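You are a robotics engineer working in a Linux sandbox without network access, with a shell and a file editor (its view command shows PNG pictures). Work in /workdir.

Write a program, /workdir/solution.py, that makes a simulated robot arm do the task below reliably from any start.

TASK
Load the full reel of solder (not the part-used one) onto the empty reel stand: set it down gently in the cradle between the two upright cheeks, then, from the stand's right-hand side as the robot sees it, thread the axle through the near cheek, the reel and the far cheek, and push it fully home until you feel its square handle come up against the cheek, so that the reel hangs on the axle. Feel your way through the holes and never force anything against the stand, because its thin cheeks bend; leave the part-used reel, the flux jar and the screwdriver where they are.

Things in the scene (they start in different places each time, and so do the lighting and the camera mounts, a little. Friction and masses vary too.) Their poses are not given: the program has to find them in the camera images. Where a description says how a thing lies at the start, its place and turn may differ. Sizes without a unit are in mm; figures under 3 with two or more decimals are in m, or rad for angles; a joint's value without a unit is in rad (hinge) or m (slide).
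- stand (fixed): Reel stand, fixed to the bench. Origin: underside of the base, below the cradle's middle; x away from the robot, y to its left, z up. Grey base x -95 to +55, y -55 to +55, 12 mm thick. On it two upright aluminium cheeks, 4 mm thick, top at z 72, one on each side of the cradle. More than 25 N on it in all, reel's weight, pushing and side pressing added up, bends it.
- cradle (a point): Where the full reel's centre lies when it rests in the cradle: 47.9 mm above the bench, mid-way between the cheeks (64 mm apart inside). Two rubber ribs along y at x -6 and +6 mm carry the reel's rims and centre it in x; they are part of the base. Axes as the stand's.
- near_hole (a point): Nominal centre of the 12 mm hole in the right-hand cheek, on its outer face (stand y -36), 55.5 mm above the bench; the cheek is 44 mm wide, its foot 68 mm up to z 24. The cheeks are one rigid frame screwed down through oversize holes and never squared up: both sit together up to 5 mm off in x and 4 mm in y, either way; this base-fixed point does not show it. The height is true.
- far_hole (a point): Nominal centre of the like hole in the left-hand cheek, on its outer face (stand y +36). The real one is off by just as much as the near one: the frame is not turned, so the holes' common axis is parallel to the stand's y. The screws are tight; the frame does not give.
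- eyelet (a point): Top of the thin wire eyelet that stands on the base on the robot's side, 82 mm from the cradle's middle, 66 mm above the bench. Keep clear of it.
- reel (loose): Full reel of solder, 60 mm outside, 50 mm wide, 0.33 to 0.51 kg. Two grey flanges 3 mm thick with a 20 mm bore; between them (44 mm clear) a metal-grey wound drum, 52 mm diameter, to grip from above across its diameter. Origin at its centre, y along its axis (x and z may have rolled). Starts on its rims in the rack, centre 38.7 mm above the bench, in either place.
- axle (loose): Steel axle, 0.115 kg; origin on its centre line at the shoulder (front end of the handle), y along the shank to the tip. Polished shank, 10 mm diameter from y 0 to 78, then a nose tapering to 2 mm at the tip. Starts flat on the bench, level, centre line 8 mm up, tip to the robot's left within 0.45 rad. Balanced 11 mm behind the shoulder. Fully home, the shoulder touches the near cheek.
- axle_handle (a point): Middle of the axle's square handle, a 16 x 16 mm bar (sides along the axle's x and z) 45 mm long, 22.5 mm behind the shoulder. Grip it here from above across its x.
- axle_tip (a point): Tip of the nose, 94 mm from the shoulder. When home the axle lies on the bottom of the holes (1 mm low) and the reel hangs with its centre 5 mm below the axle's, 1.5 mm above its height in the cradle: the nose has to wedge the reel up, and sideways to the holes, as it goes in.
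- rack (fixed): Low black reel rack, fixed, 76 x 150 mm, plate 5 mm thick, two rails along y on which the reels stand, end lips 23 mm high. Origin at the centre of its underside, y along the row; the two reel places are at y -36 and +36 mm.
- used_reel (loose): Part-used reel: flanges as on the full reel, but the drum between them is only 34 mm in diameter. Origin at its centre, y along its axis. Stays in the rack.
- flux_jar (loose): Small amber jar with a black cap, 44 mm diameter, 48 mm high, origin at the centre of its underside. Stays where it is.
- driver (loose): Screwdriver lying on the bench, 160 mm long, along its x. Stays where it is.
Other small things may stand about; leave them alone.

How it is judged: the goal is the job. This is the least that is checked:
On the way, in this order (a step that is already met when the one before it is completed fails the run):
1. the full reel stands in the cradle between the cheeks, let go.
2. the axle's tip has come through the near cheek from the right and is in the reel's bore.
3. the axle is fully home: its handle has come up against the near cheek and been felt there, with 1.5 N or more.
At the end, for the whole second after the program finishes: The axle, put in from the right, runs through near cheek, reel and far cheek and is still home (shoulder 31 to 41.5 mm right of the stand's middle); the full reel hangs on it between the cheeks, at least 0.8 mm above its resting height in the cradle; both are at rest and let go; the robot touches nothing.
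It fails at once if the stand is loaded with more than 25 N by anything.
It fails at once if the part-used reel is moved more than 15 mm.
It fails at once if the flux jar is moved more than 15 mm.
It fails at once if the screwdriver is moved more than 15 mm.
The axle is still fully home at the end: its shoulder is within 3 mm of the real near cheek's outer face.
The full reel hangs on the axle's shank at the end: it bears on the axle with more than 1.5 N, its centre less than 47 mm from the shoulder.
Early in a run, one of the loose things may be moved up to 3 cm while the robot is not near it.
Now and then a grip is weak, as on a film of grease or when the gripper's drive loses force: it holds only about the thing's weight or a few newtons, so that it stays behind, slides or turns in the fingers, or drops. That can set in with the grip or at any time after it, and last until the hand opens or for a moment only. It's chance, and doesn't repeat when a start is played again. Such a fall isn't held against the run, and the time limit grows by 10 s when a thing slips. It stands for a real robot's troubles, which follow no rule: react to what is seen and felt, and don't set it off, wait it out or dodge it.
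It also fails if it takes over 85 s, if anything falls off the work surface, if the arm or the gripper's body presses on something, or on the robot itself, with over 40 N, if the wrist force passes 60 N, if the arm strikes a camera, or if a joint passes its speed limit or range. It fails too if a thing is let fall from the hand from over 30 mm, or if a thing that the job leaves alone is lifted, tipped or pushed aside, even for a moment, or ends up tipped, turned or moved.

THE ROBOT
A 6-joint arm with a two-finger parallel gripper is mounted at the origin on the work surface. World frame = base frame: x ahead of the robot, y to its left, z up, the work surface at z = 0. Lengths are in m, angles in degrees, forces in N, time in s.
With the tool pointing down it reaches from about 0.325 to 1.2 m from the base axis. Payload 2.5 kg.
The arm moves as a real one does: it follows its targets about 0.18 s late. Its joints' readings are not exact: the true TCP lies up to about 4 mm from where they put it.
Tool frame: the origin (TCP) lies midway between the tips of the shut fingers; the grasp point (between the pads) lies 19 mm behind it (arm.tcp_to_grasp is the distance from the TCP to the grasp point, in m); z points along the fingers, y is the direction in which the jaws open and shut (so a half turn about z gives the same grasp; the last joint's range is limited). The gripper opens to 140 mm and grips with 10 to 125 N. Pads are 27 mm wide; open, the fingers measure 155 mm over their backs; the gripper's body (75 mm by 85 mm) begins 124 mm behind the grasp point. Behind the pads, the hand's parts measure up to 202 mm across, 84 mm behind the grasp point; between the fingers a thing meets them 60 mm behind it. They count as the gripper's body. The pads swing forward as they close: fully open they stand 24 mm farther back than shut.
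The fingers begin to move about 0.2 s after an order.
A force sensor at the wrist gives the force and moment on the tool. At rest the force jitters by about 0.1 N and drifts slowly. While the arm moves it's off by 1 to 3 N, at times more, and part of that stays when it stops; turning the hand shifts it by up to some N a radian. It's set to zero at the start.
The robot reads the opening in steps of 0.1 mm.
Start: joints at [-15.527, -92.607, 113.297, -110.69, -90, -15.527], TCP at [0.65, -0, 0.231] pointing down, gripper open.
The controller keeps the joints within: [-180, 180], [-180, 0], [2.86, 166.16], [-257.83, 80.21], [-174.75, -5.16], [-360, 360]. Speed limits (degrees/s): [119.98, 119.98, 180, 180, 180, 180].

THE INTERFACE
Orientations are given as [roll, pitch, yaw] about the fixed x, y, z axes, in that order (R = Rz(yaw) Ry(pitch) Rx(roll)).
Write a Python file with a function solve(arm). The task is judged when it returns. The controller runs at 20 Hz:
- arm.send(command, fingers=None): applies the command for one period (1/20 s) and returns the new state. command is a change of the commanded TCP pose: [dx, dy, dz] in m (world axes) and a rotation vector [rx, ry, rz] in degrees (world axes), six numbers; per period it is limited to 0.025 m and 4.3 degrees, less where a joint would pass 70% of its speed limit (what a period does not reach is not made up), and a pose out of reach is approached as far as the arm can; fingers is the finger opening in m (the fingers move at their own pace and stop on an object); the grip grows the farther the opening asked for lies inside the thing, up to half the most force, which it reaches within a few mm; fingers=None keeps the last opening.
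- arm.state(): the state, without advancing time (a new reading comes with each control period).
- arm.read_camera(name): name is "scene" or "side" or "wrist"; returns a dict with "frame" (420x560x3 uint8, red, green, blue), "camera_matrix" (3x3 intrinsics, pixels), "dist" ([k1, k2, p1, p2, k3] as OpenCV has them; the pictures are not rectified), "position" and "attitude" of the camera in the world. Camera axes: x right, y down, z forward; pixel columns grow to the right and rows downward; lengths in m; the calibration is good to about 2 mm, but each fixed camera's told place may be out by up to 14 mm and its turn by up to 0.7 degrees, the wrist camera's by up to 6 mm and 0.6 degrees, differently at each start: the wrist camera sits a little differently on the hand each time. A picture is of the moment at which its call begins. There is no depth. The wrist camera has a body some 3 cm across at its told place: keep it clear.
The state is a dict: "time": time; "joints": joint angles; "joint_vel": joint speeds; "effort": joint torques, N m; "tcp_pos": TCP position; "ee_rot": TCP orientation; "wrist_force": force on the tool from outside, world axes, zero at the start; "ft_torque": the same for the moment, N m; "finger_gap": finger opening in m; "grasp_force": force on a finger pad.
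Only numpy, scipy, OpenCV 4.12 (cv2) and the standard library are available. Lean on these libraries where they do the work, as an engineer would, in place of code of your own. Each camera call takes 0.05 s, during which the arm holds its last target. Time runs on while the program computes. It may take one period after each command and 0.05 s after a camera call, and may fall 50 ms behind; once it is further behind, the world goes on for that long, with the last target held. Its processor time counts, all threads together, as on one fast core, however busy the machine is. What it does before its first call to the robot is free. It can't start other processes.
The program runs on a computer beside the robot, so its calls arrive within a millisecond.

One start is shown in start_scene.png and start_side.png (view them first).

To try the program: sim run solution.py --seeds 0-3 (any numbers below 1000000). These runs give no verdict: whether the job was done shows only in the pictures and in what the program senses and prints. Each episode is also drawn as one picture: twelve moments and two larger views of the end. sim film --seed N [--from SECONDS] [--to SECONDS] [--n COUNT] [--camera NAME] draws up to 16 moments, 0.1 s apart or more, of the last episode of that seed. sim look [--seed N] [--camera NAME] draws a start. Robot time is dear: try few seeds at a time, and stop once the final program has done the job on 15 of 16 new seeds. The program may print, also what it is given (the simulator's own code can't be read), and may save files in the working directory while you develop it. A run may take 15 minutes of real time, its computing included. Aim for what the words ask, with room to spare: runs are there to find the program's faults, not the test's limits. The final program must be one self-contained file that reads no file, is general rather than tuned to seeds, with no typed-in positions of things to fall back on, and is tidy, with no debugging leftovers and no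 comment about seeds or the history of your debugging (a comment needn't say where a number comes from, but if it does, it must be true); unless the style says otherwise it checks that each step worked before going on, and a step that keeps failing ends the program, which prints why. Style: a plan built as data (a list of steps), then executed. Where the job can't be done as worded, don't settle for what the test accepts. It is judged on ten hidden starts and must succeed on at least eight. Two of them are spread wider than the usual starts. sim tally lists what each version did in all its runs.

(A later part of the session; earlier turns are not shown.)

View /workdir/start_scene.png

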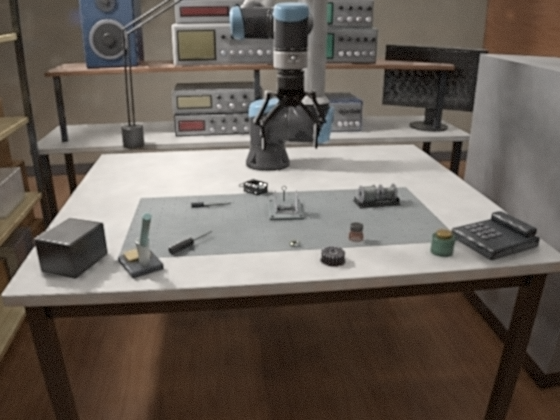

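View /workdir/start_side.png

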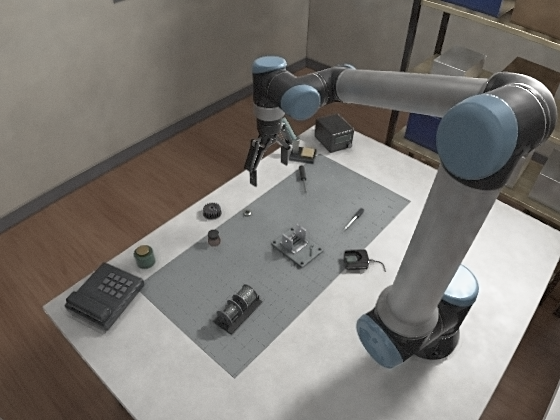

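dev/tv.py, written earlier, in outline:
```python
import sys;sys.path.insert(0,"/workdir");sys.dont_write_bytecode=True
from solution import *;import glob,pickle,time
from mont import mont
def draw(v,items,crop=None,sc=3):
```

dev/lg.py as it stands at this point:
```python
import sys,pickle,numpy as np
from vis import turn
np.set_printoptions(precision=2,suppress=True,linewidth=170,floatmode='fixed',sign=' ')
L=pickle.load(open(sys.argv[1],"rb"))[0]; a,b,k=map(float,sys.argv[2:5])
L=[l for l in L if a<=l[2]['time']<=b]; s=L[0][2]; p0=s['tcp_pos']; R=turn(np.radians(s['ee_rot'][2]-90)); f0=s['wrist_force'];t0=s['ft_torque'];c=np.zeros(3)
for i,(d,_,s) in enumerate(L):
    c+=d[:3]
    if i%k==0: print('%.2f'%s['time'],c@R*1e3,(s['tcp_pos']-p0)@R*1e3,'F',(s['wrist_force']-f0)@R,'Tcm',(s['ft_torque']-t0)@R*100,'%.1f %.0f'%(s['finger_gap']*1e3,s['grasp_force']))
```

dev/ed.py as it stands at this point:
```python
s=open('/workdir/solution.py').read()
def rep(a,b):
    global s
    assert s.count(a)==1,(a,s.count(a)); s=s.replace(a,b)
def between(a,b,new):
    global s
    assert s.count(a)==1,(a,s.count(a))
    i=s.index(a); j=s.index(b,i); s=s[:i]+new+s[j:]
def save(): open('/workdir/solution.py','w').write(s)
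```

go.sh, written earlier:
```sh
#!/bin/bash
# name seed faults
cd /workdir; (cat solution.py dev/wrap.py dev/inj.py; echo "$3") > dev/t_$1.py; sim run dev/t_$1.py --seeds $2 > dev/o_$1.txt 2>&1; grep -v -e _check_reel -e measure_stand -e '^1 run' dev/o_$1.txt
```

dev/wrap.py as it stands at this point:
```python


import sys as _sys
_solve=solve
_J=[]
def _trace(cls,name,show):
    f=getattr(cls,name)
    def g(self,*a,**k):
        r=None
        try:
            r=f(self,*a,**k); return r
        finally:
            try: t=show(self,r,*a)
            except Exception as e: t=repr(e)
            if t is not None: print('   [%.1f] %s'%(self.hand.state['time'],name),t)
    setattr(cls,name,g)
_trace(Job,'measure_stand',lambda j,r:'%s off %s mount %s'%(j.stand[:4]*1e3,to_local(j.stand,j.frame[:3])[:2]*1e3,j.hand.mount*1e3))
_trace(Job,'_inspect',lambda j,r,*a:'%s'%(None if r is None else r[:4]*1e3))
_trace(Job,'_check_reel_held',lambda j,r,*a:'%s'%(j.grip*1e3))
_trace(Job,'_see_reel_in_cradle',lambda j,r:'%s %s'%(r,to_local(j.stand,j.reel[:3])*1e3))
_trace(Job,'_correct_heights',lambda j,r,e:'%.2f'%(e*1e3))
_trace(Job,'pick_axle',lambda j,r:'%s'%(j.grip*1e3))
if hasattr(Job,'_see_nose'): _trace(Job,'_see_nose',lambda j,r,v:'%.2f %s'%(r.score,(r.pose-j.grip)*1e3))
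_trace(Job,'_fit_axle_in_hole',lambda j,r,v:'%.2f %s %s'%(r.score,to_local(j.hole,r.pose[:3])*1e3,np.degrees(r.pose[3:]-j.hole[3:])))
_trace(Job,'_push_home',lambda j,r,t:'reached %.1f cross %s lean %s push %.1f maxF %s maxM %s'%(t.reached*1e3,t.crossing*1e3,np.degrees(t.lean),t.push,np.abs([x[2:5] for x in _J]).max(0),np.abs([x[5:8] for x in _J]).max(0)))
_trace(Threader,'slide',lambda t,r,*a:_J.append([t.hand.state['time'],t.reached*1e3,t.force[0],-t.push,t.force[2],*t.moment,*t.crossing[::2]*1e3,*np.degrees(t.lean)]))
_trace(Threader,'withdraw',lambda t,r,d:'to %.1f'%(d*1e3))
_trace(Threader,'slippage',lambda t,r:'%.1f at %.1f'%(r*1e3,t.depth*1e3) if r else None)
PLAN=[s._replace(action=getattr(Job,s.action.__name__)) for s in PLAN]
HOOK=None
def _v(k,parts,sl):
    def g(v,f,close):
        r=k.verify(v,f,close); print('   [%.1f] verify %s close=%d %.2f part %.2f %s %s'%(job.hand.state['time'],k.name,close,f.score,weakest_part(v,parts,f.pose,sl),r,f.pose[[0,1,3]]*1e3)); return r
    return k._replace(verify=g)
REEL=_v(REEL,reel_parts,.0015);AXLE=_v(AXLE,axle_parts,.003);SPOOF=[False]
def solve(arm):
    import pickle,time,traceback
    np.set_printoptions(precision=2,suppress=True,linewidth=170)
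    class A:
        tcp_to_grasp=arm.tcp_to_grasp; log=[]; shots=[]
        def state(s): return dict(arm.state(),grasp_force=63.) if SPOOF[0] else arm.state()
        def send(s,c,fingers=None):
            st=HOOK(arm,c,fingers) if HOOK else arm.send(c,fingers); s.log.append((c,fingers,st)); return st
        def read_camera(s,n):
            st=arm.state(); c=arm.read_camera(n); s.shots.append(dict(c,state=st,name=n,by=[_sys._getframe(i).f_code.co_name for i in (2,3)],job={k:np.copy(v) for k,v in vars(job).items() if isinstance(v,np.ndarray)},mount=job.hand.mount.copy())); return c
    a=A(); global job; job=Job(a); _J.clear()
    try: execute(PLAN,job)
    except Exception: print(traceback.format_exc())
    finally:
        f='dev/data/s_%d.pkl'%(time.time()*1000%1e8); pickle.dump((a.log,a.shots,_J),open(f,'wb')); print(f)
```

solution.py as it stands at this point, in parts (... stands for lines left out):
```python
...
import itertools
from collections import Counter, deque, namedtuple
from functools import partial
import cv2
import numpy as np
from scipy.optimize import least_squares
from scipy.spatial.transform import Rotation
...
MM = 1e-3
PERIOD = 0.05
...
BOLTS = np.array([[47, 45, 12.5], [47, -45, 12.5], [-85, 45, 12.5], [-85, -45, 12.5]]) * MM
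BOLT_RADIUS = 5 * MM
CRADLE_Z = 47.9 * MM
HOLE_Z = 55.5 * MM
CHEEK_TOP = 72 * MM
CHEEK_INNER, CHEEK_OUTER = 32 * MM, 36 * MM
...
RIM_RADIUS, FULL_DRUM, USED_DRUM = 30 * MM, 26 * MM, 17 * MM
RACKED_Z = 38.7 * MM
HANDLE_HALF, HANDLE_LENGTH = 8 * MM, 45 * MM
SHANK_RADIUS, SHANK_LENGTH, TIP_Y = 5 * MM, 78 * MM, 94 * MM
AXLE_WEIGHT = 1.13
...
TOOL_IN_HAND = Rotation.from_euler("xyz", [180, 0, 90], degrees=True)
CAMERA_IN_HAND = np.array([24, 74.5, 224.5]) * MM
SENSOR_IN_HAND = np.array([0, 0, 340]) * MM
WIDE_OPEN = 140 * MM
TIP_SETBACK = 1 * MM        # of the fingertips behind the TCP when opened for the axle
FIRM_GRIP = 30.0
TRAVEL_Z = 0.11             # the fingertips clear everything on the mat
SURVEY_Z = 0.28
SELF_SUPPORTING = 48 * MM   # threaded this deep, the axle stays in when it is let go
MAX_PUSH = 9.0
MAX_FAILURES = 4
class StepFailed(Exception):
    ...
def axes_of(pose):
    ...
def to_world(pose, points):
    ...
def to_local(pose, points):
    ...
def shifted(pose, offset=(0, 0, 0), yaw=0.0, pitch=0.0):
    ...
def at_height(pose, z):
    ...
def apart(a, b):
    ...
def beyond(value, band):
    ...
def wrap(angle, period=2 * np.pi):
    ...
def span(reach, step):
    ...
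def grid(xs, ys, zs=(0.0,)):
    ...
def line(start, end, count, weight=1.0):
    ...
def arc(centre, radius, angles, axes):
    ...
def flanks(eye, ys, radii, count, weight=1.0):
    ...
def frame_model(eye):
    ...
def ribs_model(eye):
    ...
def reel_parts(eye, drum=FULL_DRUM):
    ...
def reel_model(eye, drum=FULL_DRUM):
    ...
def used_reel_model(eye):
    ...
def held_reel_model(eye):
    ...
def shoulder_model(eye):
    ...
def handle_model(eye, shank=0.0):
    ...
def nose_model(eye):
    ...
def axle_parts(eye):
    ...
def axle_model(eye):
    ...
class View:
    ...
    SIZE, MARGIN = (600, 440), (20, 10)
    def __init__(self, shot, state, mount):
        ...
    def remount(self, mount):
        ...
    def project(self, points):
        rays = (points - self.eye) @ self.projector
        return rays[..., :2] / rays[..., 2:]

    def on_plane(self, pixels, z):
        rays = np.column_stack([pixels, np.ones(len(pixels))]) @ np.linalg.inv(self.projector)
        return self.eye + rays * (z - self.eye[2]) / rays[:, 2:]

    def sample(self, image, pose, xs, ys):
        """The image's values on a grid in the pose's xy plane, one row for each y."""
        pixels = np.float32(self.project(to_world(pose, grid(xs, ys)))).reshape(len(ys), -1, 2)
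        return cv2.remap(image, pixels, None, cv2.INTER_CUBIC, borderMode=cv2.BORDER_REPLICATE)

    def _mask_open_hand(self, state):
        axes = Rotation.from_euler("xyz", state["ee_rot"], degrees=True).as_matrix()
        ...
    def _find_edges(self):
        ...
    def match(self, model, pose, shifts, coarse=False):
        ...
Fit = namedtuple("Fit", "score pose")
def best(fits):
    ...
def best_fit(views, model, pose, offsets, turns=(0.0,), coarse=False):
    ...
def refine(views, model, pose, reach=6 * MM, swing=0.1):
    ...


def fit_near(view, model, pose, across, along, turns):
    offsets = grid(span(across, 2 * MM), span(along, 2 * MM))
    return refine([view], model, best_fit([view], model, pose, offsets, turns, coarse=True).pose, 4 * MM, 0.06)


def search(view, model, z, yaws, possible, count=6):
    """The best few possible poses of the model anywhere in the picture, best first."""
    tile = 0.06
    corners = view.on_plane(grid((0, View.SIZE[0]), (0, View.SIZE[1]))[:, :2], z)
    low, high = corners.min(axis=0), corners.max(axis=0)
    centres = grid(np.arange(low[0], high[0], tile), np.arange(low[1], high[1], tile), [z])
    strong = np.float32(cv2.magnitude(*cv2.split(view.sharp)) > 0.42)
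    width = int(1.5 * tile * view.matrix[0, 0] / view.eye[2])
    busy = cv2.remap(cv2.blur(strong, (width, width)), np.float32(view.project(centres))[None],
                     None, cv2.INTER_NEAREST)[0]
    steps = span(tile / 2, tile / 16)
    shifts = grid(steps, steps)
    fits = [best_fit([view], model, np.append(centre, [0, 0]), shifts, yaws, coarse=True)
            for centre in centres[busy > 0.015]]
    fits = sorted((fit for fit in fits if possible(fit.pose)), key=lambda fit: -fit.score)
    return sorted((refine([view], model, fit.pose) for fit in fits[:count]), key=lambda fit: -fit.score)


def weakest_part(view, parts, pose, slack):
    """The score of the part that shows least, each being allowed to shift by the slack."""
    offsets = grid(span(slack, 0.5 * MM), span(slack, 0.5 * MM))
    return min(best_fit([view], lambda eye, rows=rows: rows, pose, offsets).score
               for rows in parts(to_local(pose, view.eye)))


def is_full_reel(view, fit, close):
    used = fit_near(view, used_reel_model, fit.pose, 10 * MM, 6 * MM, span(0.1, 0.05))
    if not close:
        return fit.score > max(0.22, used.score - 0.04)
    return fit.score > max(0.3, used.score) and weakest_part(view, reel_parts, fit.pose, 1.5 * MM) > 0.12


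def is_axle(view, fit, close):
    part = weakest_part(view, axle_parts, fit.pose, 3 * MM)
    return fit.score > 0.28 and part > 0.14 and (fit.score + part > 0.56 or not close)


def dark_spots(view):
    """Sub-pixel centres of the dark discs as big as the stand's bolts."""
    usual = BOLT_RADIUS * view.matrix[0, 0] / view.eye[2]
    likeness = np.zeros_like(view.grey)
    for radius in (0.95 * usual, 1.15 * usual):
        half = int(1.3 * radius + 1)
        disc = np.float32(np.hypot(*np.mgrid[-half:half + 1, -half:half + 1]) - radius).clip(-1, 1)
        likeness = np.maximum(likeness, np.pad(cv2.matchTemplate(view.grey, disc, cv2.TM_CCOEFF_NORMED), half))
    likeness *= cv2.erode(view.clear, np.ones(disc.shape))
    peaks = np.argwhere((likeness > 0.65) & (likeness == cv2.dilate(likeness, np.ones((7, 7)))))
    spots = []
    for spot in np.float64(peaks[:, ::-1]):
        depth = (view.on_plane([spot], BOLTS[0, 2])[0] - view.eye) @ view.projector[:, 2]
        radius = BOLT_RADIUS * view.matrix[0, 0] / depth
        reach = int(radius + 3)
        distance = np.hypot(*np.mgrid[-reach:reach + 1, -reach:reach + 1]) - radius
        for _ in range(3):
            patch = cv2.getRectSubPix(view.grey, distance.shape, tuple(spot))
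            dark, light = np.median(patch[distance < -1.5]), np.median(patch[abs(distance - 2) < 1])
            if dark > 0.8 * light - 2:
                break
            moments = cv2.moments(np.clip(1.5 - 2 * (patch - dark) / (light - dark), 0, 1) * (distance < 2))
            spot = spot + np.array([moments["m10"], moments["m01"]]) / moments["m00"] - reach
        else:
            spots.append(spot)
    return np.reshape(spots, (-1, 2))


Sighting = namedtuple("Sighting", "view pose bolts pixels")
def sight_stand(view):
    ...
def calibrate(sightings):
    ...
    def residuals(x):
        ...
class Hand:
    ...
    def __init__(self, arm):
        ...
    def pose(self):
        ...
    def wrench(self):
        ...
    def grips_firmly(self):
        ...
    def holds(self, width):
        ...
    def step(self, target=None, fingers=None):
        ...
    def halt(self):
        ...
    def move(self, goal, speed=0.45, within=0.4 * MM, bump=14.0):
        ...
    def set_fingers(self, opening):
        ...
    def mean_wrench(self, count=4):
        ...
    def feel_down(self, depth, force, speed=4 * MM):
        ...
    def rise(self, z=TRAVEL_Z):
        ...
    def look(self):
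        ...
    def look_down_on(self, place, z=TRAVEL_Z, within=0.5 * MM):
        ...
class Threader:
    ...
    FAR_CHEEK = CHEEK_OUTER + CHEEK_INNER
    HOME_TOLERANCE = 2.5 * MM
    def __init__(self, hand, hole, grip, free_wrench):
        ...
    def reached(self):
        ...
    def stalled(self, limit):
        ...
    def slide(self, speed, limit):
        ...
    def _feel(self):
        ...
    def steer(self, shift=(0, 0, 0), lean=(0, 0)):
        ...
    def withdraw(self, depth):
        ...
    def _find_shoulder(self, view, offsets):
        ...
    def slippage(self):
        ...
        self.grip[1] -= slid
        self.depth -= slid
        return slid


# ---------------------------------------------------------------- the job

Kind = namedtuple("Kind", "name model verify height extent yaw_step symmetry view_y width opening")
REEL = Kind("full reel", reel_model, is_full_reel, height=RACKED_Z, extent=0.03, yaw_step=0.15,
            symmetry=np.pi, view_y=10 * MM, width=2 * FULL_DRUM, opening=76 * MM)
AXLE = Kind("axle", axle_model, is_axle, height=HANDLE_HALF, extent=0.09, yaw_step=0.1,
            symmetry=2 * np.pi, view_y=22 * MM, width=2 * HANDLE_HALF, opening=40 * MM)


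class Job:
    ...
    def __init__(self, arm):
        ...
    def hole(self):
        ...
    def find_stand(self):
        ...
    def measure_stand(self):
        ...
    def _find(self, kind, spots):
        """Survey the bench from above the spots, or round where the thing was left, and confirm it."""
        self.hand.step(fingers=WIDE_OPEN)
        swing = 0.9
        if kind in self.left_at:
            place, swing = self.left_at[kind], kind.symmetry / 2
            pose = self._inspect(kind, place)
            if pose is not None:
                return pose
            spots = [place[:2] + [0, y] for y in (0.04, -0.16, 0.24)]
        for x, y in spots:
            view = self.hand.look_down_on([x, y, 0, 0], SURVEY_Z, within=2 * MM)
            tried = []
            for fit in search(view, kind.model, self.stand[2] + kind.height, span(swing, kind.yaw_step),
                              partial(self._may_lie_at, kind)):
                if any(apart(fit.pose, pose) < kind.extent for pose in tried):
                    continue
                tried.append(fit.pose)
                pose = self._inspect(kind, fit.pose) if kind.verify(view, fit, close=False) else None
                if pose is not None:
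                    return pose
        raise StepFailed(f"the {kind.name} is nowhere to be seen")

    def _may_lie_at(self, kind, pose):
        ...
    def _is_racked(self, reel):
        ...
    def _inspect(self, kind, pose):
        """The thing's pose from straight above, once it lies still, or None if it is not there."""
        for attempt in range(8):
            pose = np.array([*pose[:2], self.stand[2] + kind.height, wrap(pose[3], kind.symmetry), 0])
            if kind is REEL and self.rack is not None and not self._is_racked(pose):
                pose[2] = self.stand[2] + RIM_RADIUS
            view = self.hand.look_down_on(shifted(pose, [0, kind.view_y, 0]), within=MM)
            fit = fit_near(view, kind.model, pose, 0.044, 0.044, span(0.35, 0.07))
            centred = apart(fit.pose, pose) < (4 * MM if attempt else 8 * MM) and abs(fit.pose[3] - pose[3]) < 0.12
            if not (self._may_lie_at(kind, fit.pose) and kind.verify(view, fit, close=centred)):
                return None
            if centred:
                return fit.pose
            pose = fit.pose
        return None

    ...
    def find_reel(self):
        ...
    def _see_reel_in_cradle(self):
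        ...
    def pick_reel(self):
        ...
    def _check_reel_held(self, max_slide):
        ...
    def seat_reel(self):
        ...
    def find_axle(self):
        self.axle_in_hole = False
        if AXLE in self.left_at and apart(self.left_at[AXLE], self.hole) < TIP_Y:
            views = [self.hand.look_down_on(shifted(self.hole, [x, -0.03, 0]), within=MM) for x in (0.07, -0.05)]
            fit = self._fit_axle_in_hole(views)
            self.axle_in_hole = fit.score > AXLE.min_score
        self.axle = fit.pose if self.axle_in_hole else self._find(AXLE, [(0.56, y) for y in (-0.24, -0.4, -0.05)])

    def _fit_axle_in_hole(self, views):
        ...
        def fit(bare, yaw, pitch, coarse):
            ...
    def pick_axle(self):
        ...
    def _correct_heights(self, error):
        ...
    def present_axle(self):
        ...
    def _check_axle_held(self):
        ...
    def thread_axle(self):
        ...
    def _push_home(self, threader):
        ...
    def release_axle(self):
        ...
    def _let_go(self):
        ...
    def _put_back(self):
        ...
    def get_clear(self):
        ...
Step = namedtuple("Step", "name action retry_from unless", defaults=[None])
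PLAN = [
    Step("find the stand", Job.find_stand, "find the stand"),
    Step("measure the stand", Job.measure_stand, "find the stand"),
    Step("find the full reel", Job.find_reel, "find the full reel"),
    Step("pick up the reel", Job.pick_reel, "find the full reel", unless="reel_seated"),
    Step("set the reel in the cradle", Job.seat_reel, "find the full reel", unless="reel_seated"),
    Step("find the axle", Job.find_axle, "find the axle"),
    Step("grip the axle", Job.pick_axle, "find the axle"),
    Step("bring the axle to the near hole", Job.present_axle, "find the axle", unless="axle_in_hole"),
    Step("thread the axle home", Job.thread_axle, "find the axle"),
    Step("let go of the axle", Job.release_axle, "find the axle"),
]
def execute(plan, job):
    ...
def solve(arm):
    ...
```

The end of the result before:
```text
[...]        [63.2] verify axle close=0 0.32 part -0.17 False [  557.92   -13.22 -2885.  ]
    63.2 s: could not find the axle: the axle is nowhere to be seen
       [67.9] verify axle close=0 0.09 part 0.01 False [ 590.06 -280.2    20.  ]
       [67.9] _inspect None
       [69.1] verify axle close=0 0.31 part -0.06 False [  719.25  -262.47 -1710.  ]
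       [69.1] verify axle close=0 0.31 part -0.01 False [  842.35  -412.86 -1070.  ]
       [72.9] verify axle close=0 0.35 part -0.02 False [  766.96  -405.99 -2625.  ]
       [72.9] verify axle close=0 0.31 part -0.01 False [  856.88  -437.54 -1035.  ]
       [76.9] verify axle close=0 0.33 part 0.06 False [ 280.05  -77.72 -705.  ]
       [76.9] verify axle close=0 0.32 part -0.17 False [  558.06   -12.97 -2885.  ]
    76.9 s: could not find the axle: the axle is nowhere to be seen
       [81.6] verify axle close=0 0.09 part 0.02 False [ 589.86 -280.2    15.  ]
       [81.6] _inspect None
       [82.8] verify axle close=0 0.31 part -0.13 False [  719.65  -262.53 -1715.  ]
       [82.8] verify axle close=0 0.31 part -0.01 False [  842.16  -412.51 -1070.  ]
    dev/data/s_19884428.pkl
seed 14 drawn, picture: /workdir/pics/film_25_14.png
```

```bash
cd /workdir/dev; python3 - <<'E'
from tv import *
ims=[]
S=pickle.load(open('data/s_19769866.pkl','rb'))[1]
for t in (19,21.2):
    c=min(S,key=lambda c:abs(c['state']['time']-t)); ims.append(cv2.resize(draw(View(c,c['state'],c['mount']),[(reel_model,np.array([.48969,.02823,.0316,.055,0]))],560,4)[70:490],(560,420)))
S=pickle.load(open('data/s_19884428.pkl','rb'))[1]
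for t in (39,40.2,62): ims.append(min(S,key=lambda c:abs(c['state']['time']-t))['frame'])
mont(ims,3,'m0.png')
E
python3 lg.py data/s_19884428.pkl 38.5 50 8; cd ..; sim film --seed 14 --from 40 --to 47 --n 12 --camera wrist
```

View /workdir/dev/m0.png

View /workdir/pics/part_2_14.png

```text
38.51 [ 0.00  0.50 -0.02] [ 0.00  0.00  0.00] F [ 0.00  0.00  0.00] Tcm [ 0.00  0.00  0.00] 12.4 63
38.96 [ 0.00  4.50 -0.09] [ 0.14  4.00 -0.01] F [-0.38  0.57  2.33] Tcm [48.21 -2.59  0.69] 16.2 63
39.41 [ 0.00  8.50 -0.01] [ 0.16  8.03  0.04] F [-0.31  0.56  2.61] Tcm [48.42 -2.82  0.78] 16.2 63
39.86 [  0.00  12.50   0.16] [  0.16  12.11   0.18] F [-0.15  0.13  2.35] Tcm [47.03 -3.42  0.12] 16.2 63
40.31 [  0.00  13.50   0.26] [  0.14  16.06   0.32] F [-0.17  0.82  2.34] Tcm [51.27 -3.18 -1.81] 16.2 63
40.71 [ 0.00  5.50  0.38] [  0.16  10.15   0.41] F [-0.00  0.68  2.55] Tcm [48.40 -3.18  0.21] 16.2 63
41.11 [ 0.00 -2.50  0.51] [ 0.16  2.18  0.54] F [-0.04  1.04  2.37] Tcm [47.63 -3.05 -1.56] 16.2 63
41.51 [  0.00 -10.50   0.55] [ 0.16 -5.82  0.63] F [ 0.06  0.85  2.41] Tcm [47.41 -3.52 -1.68] 16.2 63
41.91 [  0.00 -18.50   0.68] [  0.16 -13.81   0.70] F [-0.41  0.63  1.99] Tcm [47.59 -4.13 -0.92] 16.2 63
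42.31 [  0.00 -26.50   0.74] [  0.16 -21.81   0.82] F [-0.05  0.52  2.45] Tcm [46.99 -2.32  0.43] 16.2 63
42.71 [  0.00 -34.49   0.70] [  0.15 -29.80   0.81] F [-0.24  0.86  2.53] Tcm [47.62 -3.20  0.18] 16.2 63
43.11 [  0.00 -42.49   0.67] [  0.16 -37.80   0.77] F [-0.35  0.83  2.47] Tcm [47.58 -3.51 -0.40] 16.2 63
43.51 [  0.00 -42.49  59.57] [  0.14 -41.21  27.95] F [ 0.42  0.93  1.85] Tcm [47.74 -2.96 -0.17] 16.2 63
43.91 [ -0.31 -43.95  88.59] [  0.53 -41.57  84.38] F [ 0.07  0.75  2.72] Tcm [50.37 -4.88 -1.52] 16.2 63
44.31 [ -17.90 -126.60   88.59] [ -8.16 -82.19  88.66] F [-1.24  1.26  2.52] Tcm [58.91 -5.58 -1.10] 16.2 63
44.71 [ -37.68 -219.47   88.59] [ -29.75 -184.98   88.79] F [ 0.04  0.04  2.26] Tcm [33.24 -0.67 -1.93] 16.2 63
45.11 [ -38.88 -225.12   88.59] [ -38.48 -222.85   88.66] F [-0.04  0.86  2.68] Tcm [44.65 -2.88 -1.56] 16.2 63
45.51 [ -38.88 -225.12   58.99] [ -38.58 -224.06   76.27] F [-0.47  0.96  3.17] Tcm [48.47 -1.94 -0.12] 16.2 63
45.91 [ -38.88 -225.12    5.95] [ -38.59 -224.09   28.43] F [ 0.48  1.16  2.88] Tcm [47.06 -2.45 -1.15] 16.2 63
46.31 [ -38.88 -225.12  -17.56] [ -38.80 -223.82  -12.23] F [-0.13  0.78  1.79] Tcm [47.38 -4.17 -0.78] 16.2 63
46.71 [ -38.88 -225.12  -18.76] [ -38.73 -223.90  -17.48] F [-0.23  0.59  2.40] Tcm [46.40 -4.42  0.40] 16.2 63
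47.11 [ -38.88 -225.12  -23.56] [ -38.73 -223.90  -21.40] F [-0.52  0.82  2.58] Tcm [47.45 -3.29 -0.20] 16.2 63
47.51 [ -38.88 -225.12  -28.36] [ -38.72 -223.90  -26.18] F [ 0.05  0.53  2.87] Tcm [47.07 -1.99 -0.27] 16.2 63
47.91 [ -38.88 -225.12  -33.16] [ -38.72 -223.91  -30.98] F [-0.44  0.38  2.91] Tcm [46.99 -2.50 -0.60] 16.2 63
48.31 [ -38.88 -225.12  -37.96] [ -38.72 -223.92  -35.78] F [-0.22  0.73  2.31] Tcm [47.65 -3.37 -1.70] 16.2 63
48.71 [ -38.88 -225.12  -42.76] [ -38.73 -223.90  -40.59] F [-0.48  0.62  2.55] Tcm [48.05 -1.34 -1.39] 16.2 63
49.11 [ -38.88 -225.12  -47.06] [ -38.73 -223.91  -45.38] F [-0.04  0.78  2.57] Tcm [47.27 -3.29 -0.30] 16.2 63
49.51 [ -38.88 -225.12  -47.06] [ -38.73 -223.91  -46.93] F [-0.13  0.75  2.30] Tcm [47.96 -2.55  0.56] 40.0 0
49.91 [ -38.88 -225.12    0.49] [ -38.86 -223.76  -28.84] F [-0.45  0.30  1.68] Tcm [47.88 -4.33 -0.45] 40.0 0
picture: /workdir/pics/part_2_14.png
```

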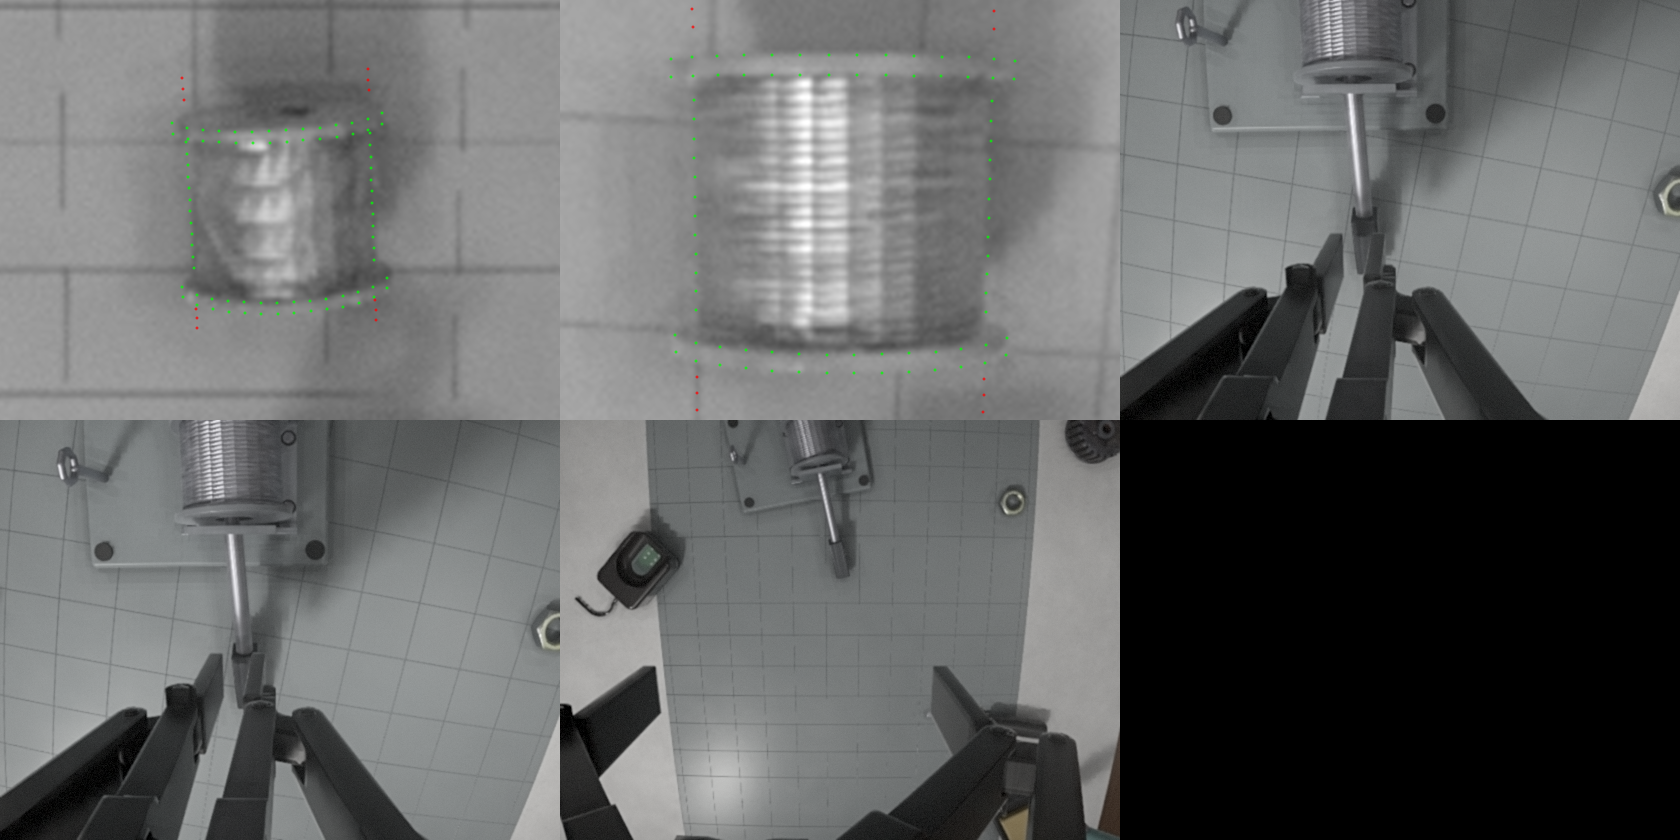

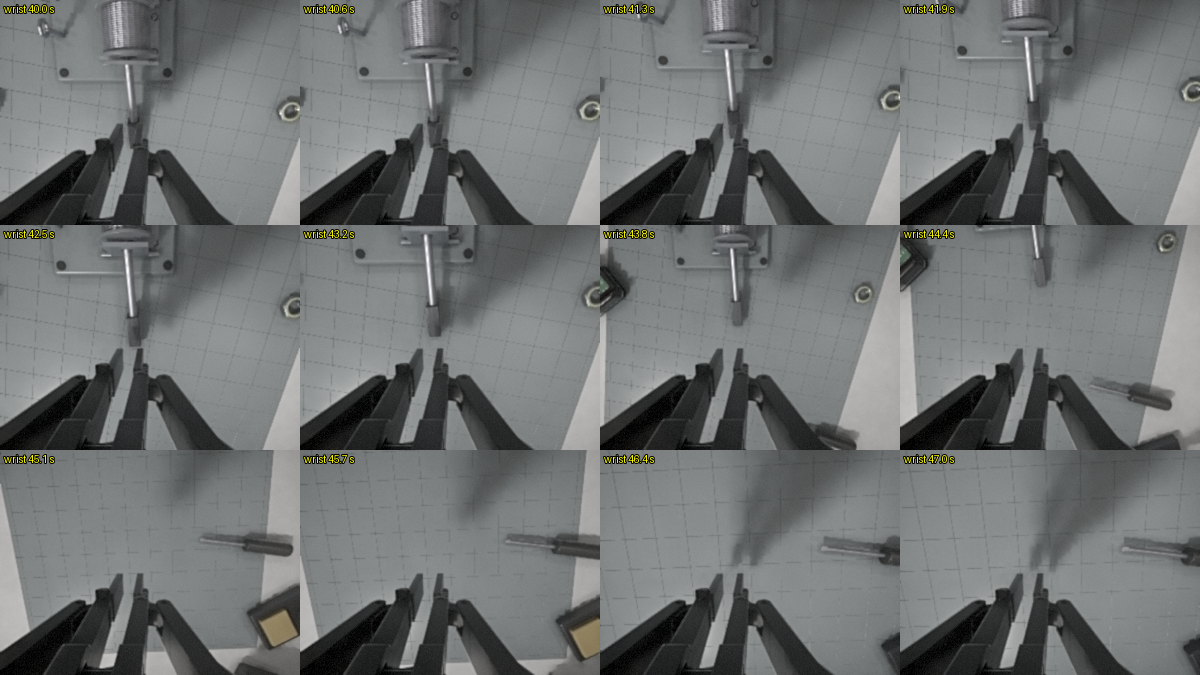

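```bash
cd /workdir/dev; python3 - <<'E'
from ed import *
between("def is_full_reel","def dark_spots",'''def reel_merit(view, fit, close):
    """Positive if the fit can be the full reel, and the greater the surer."""
    band = view.sample(fit.pose, span(60 * MM, 2 * MM), span(60 * MM, 2 * MM))
    used = fit_near(view, used_reel_model, fit.pose, 10 * MM, 6 * MM, span(0.1, 0.05))
    part = weakest_part(view, reel_parts, fit.pose, 1.5 * MM)
    if np.median(band[22:39, 22:39]) < 0.65 * np.median(band):
        return 0.0
    if close:
        return fit.score + part - 0.32 if fit.score > used.score and part > 0.1 else 0.0
    return fit.score + part - 0.23 if fit.score > used.score - 0.04 else 0.0


def axle_merit(view, fit, close):
    """Positive if the fit can be the axle, and the greater the surer."""
    part = weakest_part(view, axle_parts, fit.pose, 3 * MM)
    if fit.score < 0.28 or part < 0.14:
        return 0.0
    return fit.score + part - (0.56 if close else 0.45)


''')
rep('''def sample(self, image, pose, xs, ys):
        """The image's values on''','''def sample(self, pose, xs, ys):
        """The grey levels on''')
rep("cv2.remap(image, pixels","cv2.remap(self.grey, pixels")
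rep("is_full_reel,","reel_merit,");rep("is_axle,","axle_merit,");rep("model verify height","model merit height")
rep("kind.verify(view, fit, close=centred))","kind.merit(view, fit, close=centred) > 0)")
between("def search(","    strong = ",'''def search(view, model, z, radius, yaws, possible, count=8):
    """The best few possible poses of the model within the radius of the point below the camera."""
    tile = 0.06
    centres = grid(view.eye[0] + span(radius, tile), view.eye[1] + span(radius, tile), [z])
''')
rep("    return sorted((refine([view], model, fit.pose) for fit in fits[:count]), key=lambda fit: -fit.score)","    return [refine([view], model, fit.pose) for fit in fits[:count]]")
between("        swing = 0.9\n","        raise StepFailed(f\"the {kind.name} is nowhere",'''        surveys, swing = [(spot, 0.36) for spot in spots], 0.9
        if kind in self.left_at:
            place, swing = self.left_at[kind], kind.symmetry / 2
            pose = self._inspect(kind, place)
            if pose is not None:
                return pose
            surveys = [(place[:2] + [0, y], radius)
                       for y, radius in ((0.02, 0.12), (0.02, 0.36), (-0.16, 0.36), (0.22, 0.36))]
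        for spot, radius in surveys:
            view = self.hand.look_down_on([*spot, 0, 0], SURVEY_Z, within=2 * MM)
            fits = search(view, kind.model, self.stand[2] + kind.height, radius, span(swing, kind.yaw_step),
                          partial(self._may_lie_at, kind))
            candidates = [Fit(kind.merit(view, fit, close=False), fit.pose) for fit in fits]
            while candidates and (likeliest := best(candidates)).score > 0:
                pose = self._inspect(kind, likeliest.pose)
                if pose is not None:
                    return pose
                candidates = [fit for fit in candidates if apart(fit.pose, likeliest.pose) > kind.extent]
''')
rep("self.hole) < TIP_Y:","self.hole) < TIP_Y + HANDLE_LENGTH:")
rep("fit.score > AXLE.min_score","fit.score > 0.3")
save()
s=open('wrap.py').read().replace('k.verify','k.merit').replace('verify=g','merit=g').replace("r=k.merit(v,f,close); print(","r=k.merit(v,f,close); (r>0 or close) and print(").replace("%.2f %s %s'%(job","%.2f merit %.2f %s'%(job");open('wrap.py','w').write(s)
E
./go.sh a 9 "fault(reel_at(.27),.060,1.5); fault(depth(55),.0162,spoof=True)"; ./go.sh b 14 "fault(depth(24),.0162,.3)"
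```

```text
seed 9: stopped at 85.00 s: out of time (85.0 s, 6.96 s of it while the program computed)
  peaks (forces smoothed over 0.04 s; joint_speed as a share of its limit): {'wrist_N': 10.55, 'joint_speed': 0.55}
  printed:
       [8.9] verify full reel close=0 0.60 part 0.47 merit 0.84 [458.48 184.28 -30.  ]
       [10.6] verify full reel close=1 0.61 part 0.51 merit 0.80 [457.09 184.72 -35.  ]
       [10.6] _inspect [457.09 184.72  40.31 -35.  ]
    >>> fault at 15.1
    16.2 s: could not set the reel in the cradle: the reel slipped out of the fingers
       [18.1] _inspect None
       [19.3] verify full reel close=0 0.23 part 0.17 merit 0.17 [477.88  31.28 -25.  ]
       [20.9] verify full reel close=1 0.24 part 0.08 merit 0.00 [477.39  27.26  65.  ]
       [20.9] _inspect None
       [22.1] verify full reel close=0 0.24 part 0.08 merit 0.09 [477.56  29.58 110.  ]
       [22.1] verify full reel close=0 0.19 part 0.16 merit 0.13 [503.59  33.51 135.  ]
       [22.1] verify full reel close=0 0.19 part 0.11 merit 0.08 [ 733.06   54.94 1545.  ]
       [24.1] verify full reel close=1 0.25 part 0.15 merit 0.00 [506.12  29.61  60.  ]
       [24.1] _inspect None
       [26.0] _inspect None
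       [28.1] verify full reel close=0 0.20 part 0.06 merit 0.04 [514.36 -37.08   0.  ]
       [30.1] _inspect None
       [31.7] verify full reel close=0 0.27 part -0.01 merit 0.03 [765.82 143.03 940.  ]
       [31.7] verify full reel close=0 0.26 part 0.00 merit 0.03 [490.01  36.9   65.  ]
       [31.7] verify full reel close=0 0.16 part 0.09 merit 0.02 [ 499.09  102.67 1410.  ]
       [34.2] _inspect None
       [35.8] _inspect None
       [37.7] _inspect None
    37.7 s: could not find the full reel: the full reel is nowhere to be seen
       [39.6] _inspect None
       [40.8] verify full reel close=0 0.23 part 0.14 merit 0.15 [472.29  30.08  25.  ]
       [40.8] verify full reel close=0 0.18 part 0.17 merit 0.11 [498.45  33.6  345.  ]
       [42.5] verify full reel close=1 0.24 part 0.10 merit 0.00 [478.16  27.21  60.  ]
       [42.5] _inspect None
       [43.6] verify full reel close=0 0.23 part 0.11 merit 0.12 [472.72  29.03  90.  ]
       [43.6] verify full reel close=0 0.19 part 0.11 merit 0.07 [ 730.6    55.11 1515.  ]
       [43.6] verify full reel close=0 0.19 part 0.18 merit 0.15 [504.2   31.74  80.  ]
       [45.6] verify full reel close=1 0.25 part 0.18 merit 0.00 [505.96  29.1   20.  ]
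       [45.6] _inspect None
       [46.5] verify full reel close=0 0.27 part 0.23 merit 0.28 [489.06  27.88  35.  ]
       [47.0] verify full reel close=0 0.23 part 0.12 merit 0.12 [477.05  27.66  40.  ]
       [47.6] verify full reel close=0 0.27 part 0.18 merit 0.22 [489.05  27.94  45.  ]
       [48.2] verify full reel close=1 0.25 part 0.21 merit 0.00 [489.24  28.15  65.  ]
       [48.2] _inspect None
       [50.2] _inspect None
       [52.2] verify full reel close=0 0.20 part 0.06 merit 0.04 [514.38 -37.06  35.  ]
       [52.2] verify full reel close=0 0.18 part 0.11 merit 0.06 [ 731.71  -18.13 1590.  ]
       [55.0] _inspect None
       [57.1] _inspect None
       [58.8] verify full reel close=0 0.26 part -0.02 merit 0.01 [765.38 143.12 915.  ]
       [58.8] verify full reel close=0 0.26 part 0.00 merit 0.03 [490.01  36.84  60.  ]
       [58.8] verify full reel close=0 0.16 part 0.09 merit 0.02 [ 496.27  102.66 1520.  ]
       [60.9] _inspect None
       [62.9] _inspect None
       [64.3] _inspect None
    64.3 s: could not find the full reel: the full reel is nowhere to be seen
       [66.1] verify full reel close=0 0.19 part 0.14 merit 0.10 [505.47  34.8  318.27]
       [67.1] verify full reel close=0 0.27 part 0.17 merit 0.20 [489.37  28.09  43.27]
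       [67.9] verify full reel close=1 0.27 part 0.23 merit 0.00 [489.59  27.9   43.27]
       [67.9] _inspect None
       [69.2] verify full reel close=0 0.26 part 0.20 merit 0.23 [489.86  29.99   5.  ]
       [69.2] verify full reel close=0 0.19 part 0.21 merit 0.17 [503.97  31.56  65.  ]
       [70.9] verify full reel close=1 0.27 part 0.23 merit 0.00 [489.67  27.98  50.  ]
       [70.9] _inspect None
       [72.1] verify full reel close=0 0.18 part 0.07 merit 0.02 [ 729.76   55.24 1500.  ]
       [74.8] _inspect None
       [76.8] verify full reel close=0 0.20 part 0.07 merit 0.04 [514.38 -37.06  35.  ]
       [76.8] verify full reel close=0 0.19 part 0.11 merit 0.08 [ 731.91  -18.13 1580.  ]
       [79.6] verify full reel close=0 0.12 part 0.15 merit 0.04 [  765.04    10.98 -1546.59]
       [80.4] verify full reel close=1 0.15 part 0.15 merit -0.02 [  768.6     12.67 -1566.59]
       [80.4] _inspect None
       [82.5] _inspect None
       [84.2] verify full reel close=0 0.26 part -0.03 merit 0.00 [765.86 142.75 930.  ]
       [84.2] verify full reel close=0 0.26 part 0.00 merit 0.03 [490.21  36.91  65.  ]
       [84.2] verify full reel close=0 0.15 part 0.09 merit 0.01 [ 496.85  101.84 1535.  ]
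       [85.0] _inspect None
    dev/data/s_19987253.pkl
seed 9 drawn, picture: /workdir/pics/film_26_9.png
seed 14: ran (75.84 s, 2.14 s of it while the program computed)
  peaks (forces smoothed over 0.04 s; joint_speed as a share of its limit): {'wrist_N': 10.77, 'joint_speed': 0.5}
  printed:
       [7.3] verify full reel close=0 0.59 part 0.48 merit 0.85 [484.69 409.71  35.  ]
       [7.3] verify full reel close=0 0.38 part 0.14 merit 0.29 [476.69 409.34 125.  ]
       [7.3] verify full reel close=0 0.20 part 0.05 merit 0.03 [ 841.48  112.07 -815.  ]
       [9.2] verify full reel close=1 0.62 part 0.51 merit 0.82 [484.26 410.69  45.  ]
       [9.2] _inspect [484.26 410.69  39.95  45.  ]
       [21.2] _see_reel_in_cradle True [-0.5 -1.5 47.9]
       [22.9] verify axle close=0 0.41 part 0.38 merit 0.35 [ 561.23 -274.01  -95.  ]
       [25.3] verify axle close=1 0.39 part 0.42 merit 0.25 [ 559.34 -272.63  -50.  ]
       [25.3] _inspect [ 559.34 -272.63    9.25  -50.  ]
       [28.8] _correct_heights 1.10
       [29.6] pick_axle [-0.   23.53  6.2 ]
    >>> fault at 38.9
       [39.5] _push_home reached 29.5 cross [-0.    0.   -0.25] lean [0. 0.] push 0.2 maxF [0.35 1.76 1.5 ] maxM [0.12 0.12 0.04]
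       [42.3] withdraw to -25.0
    42.3 s: could not thread the axle home: the axle slipped out of the fingers
       [45.5] _fit_axle_in_hole 0.32 [  2.52 -70.   -33.33] [ 2.06 24.98]
       [49.4] pick_axle [-0.   24.54  6.3 ]
       [64.0] _push_home reached 96.5 cross [-0.51  0.    0.72] lean [-0.    7.56] push 3.2 maxF [1.89 3.87 4.82] maxM [1.12 0.18 0.06]
    65.1 s: could not thread the axle home: the axle is sliding in the fingers
       [67.3] _fit_axle_in_hole 0.46 [ 0.   -3.1  -0.94] [0.   4.35]
       [70.5] pick_axle [-0.   22.53  6.3 ]
       [72.4] _push_home reached 94.5 cross [-0.22  0.   -0.89] lean [0.01 4.35] push 9.0 maxF [2.02 8.97 6.82] maxM [1.12 0.18 0.07]
    Done: the full reel hangs on the axle, which is home
    dev/data/s_20081345.pkl
seed 14 drawn, picture: /workdir/pics/film_27_14.png
```

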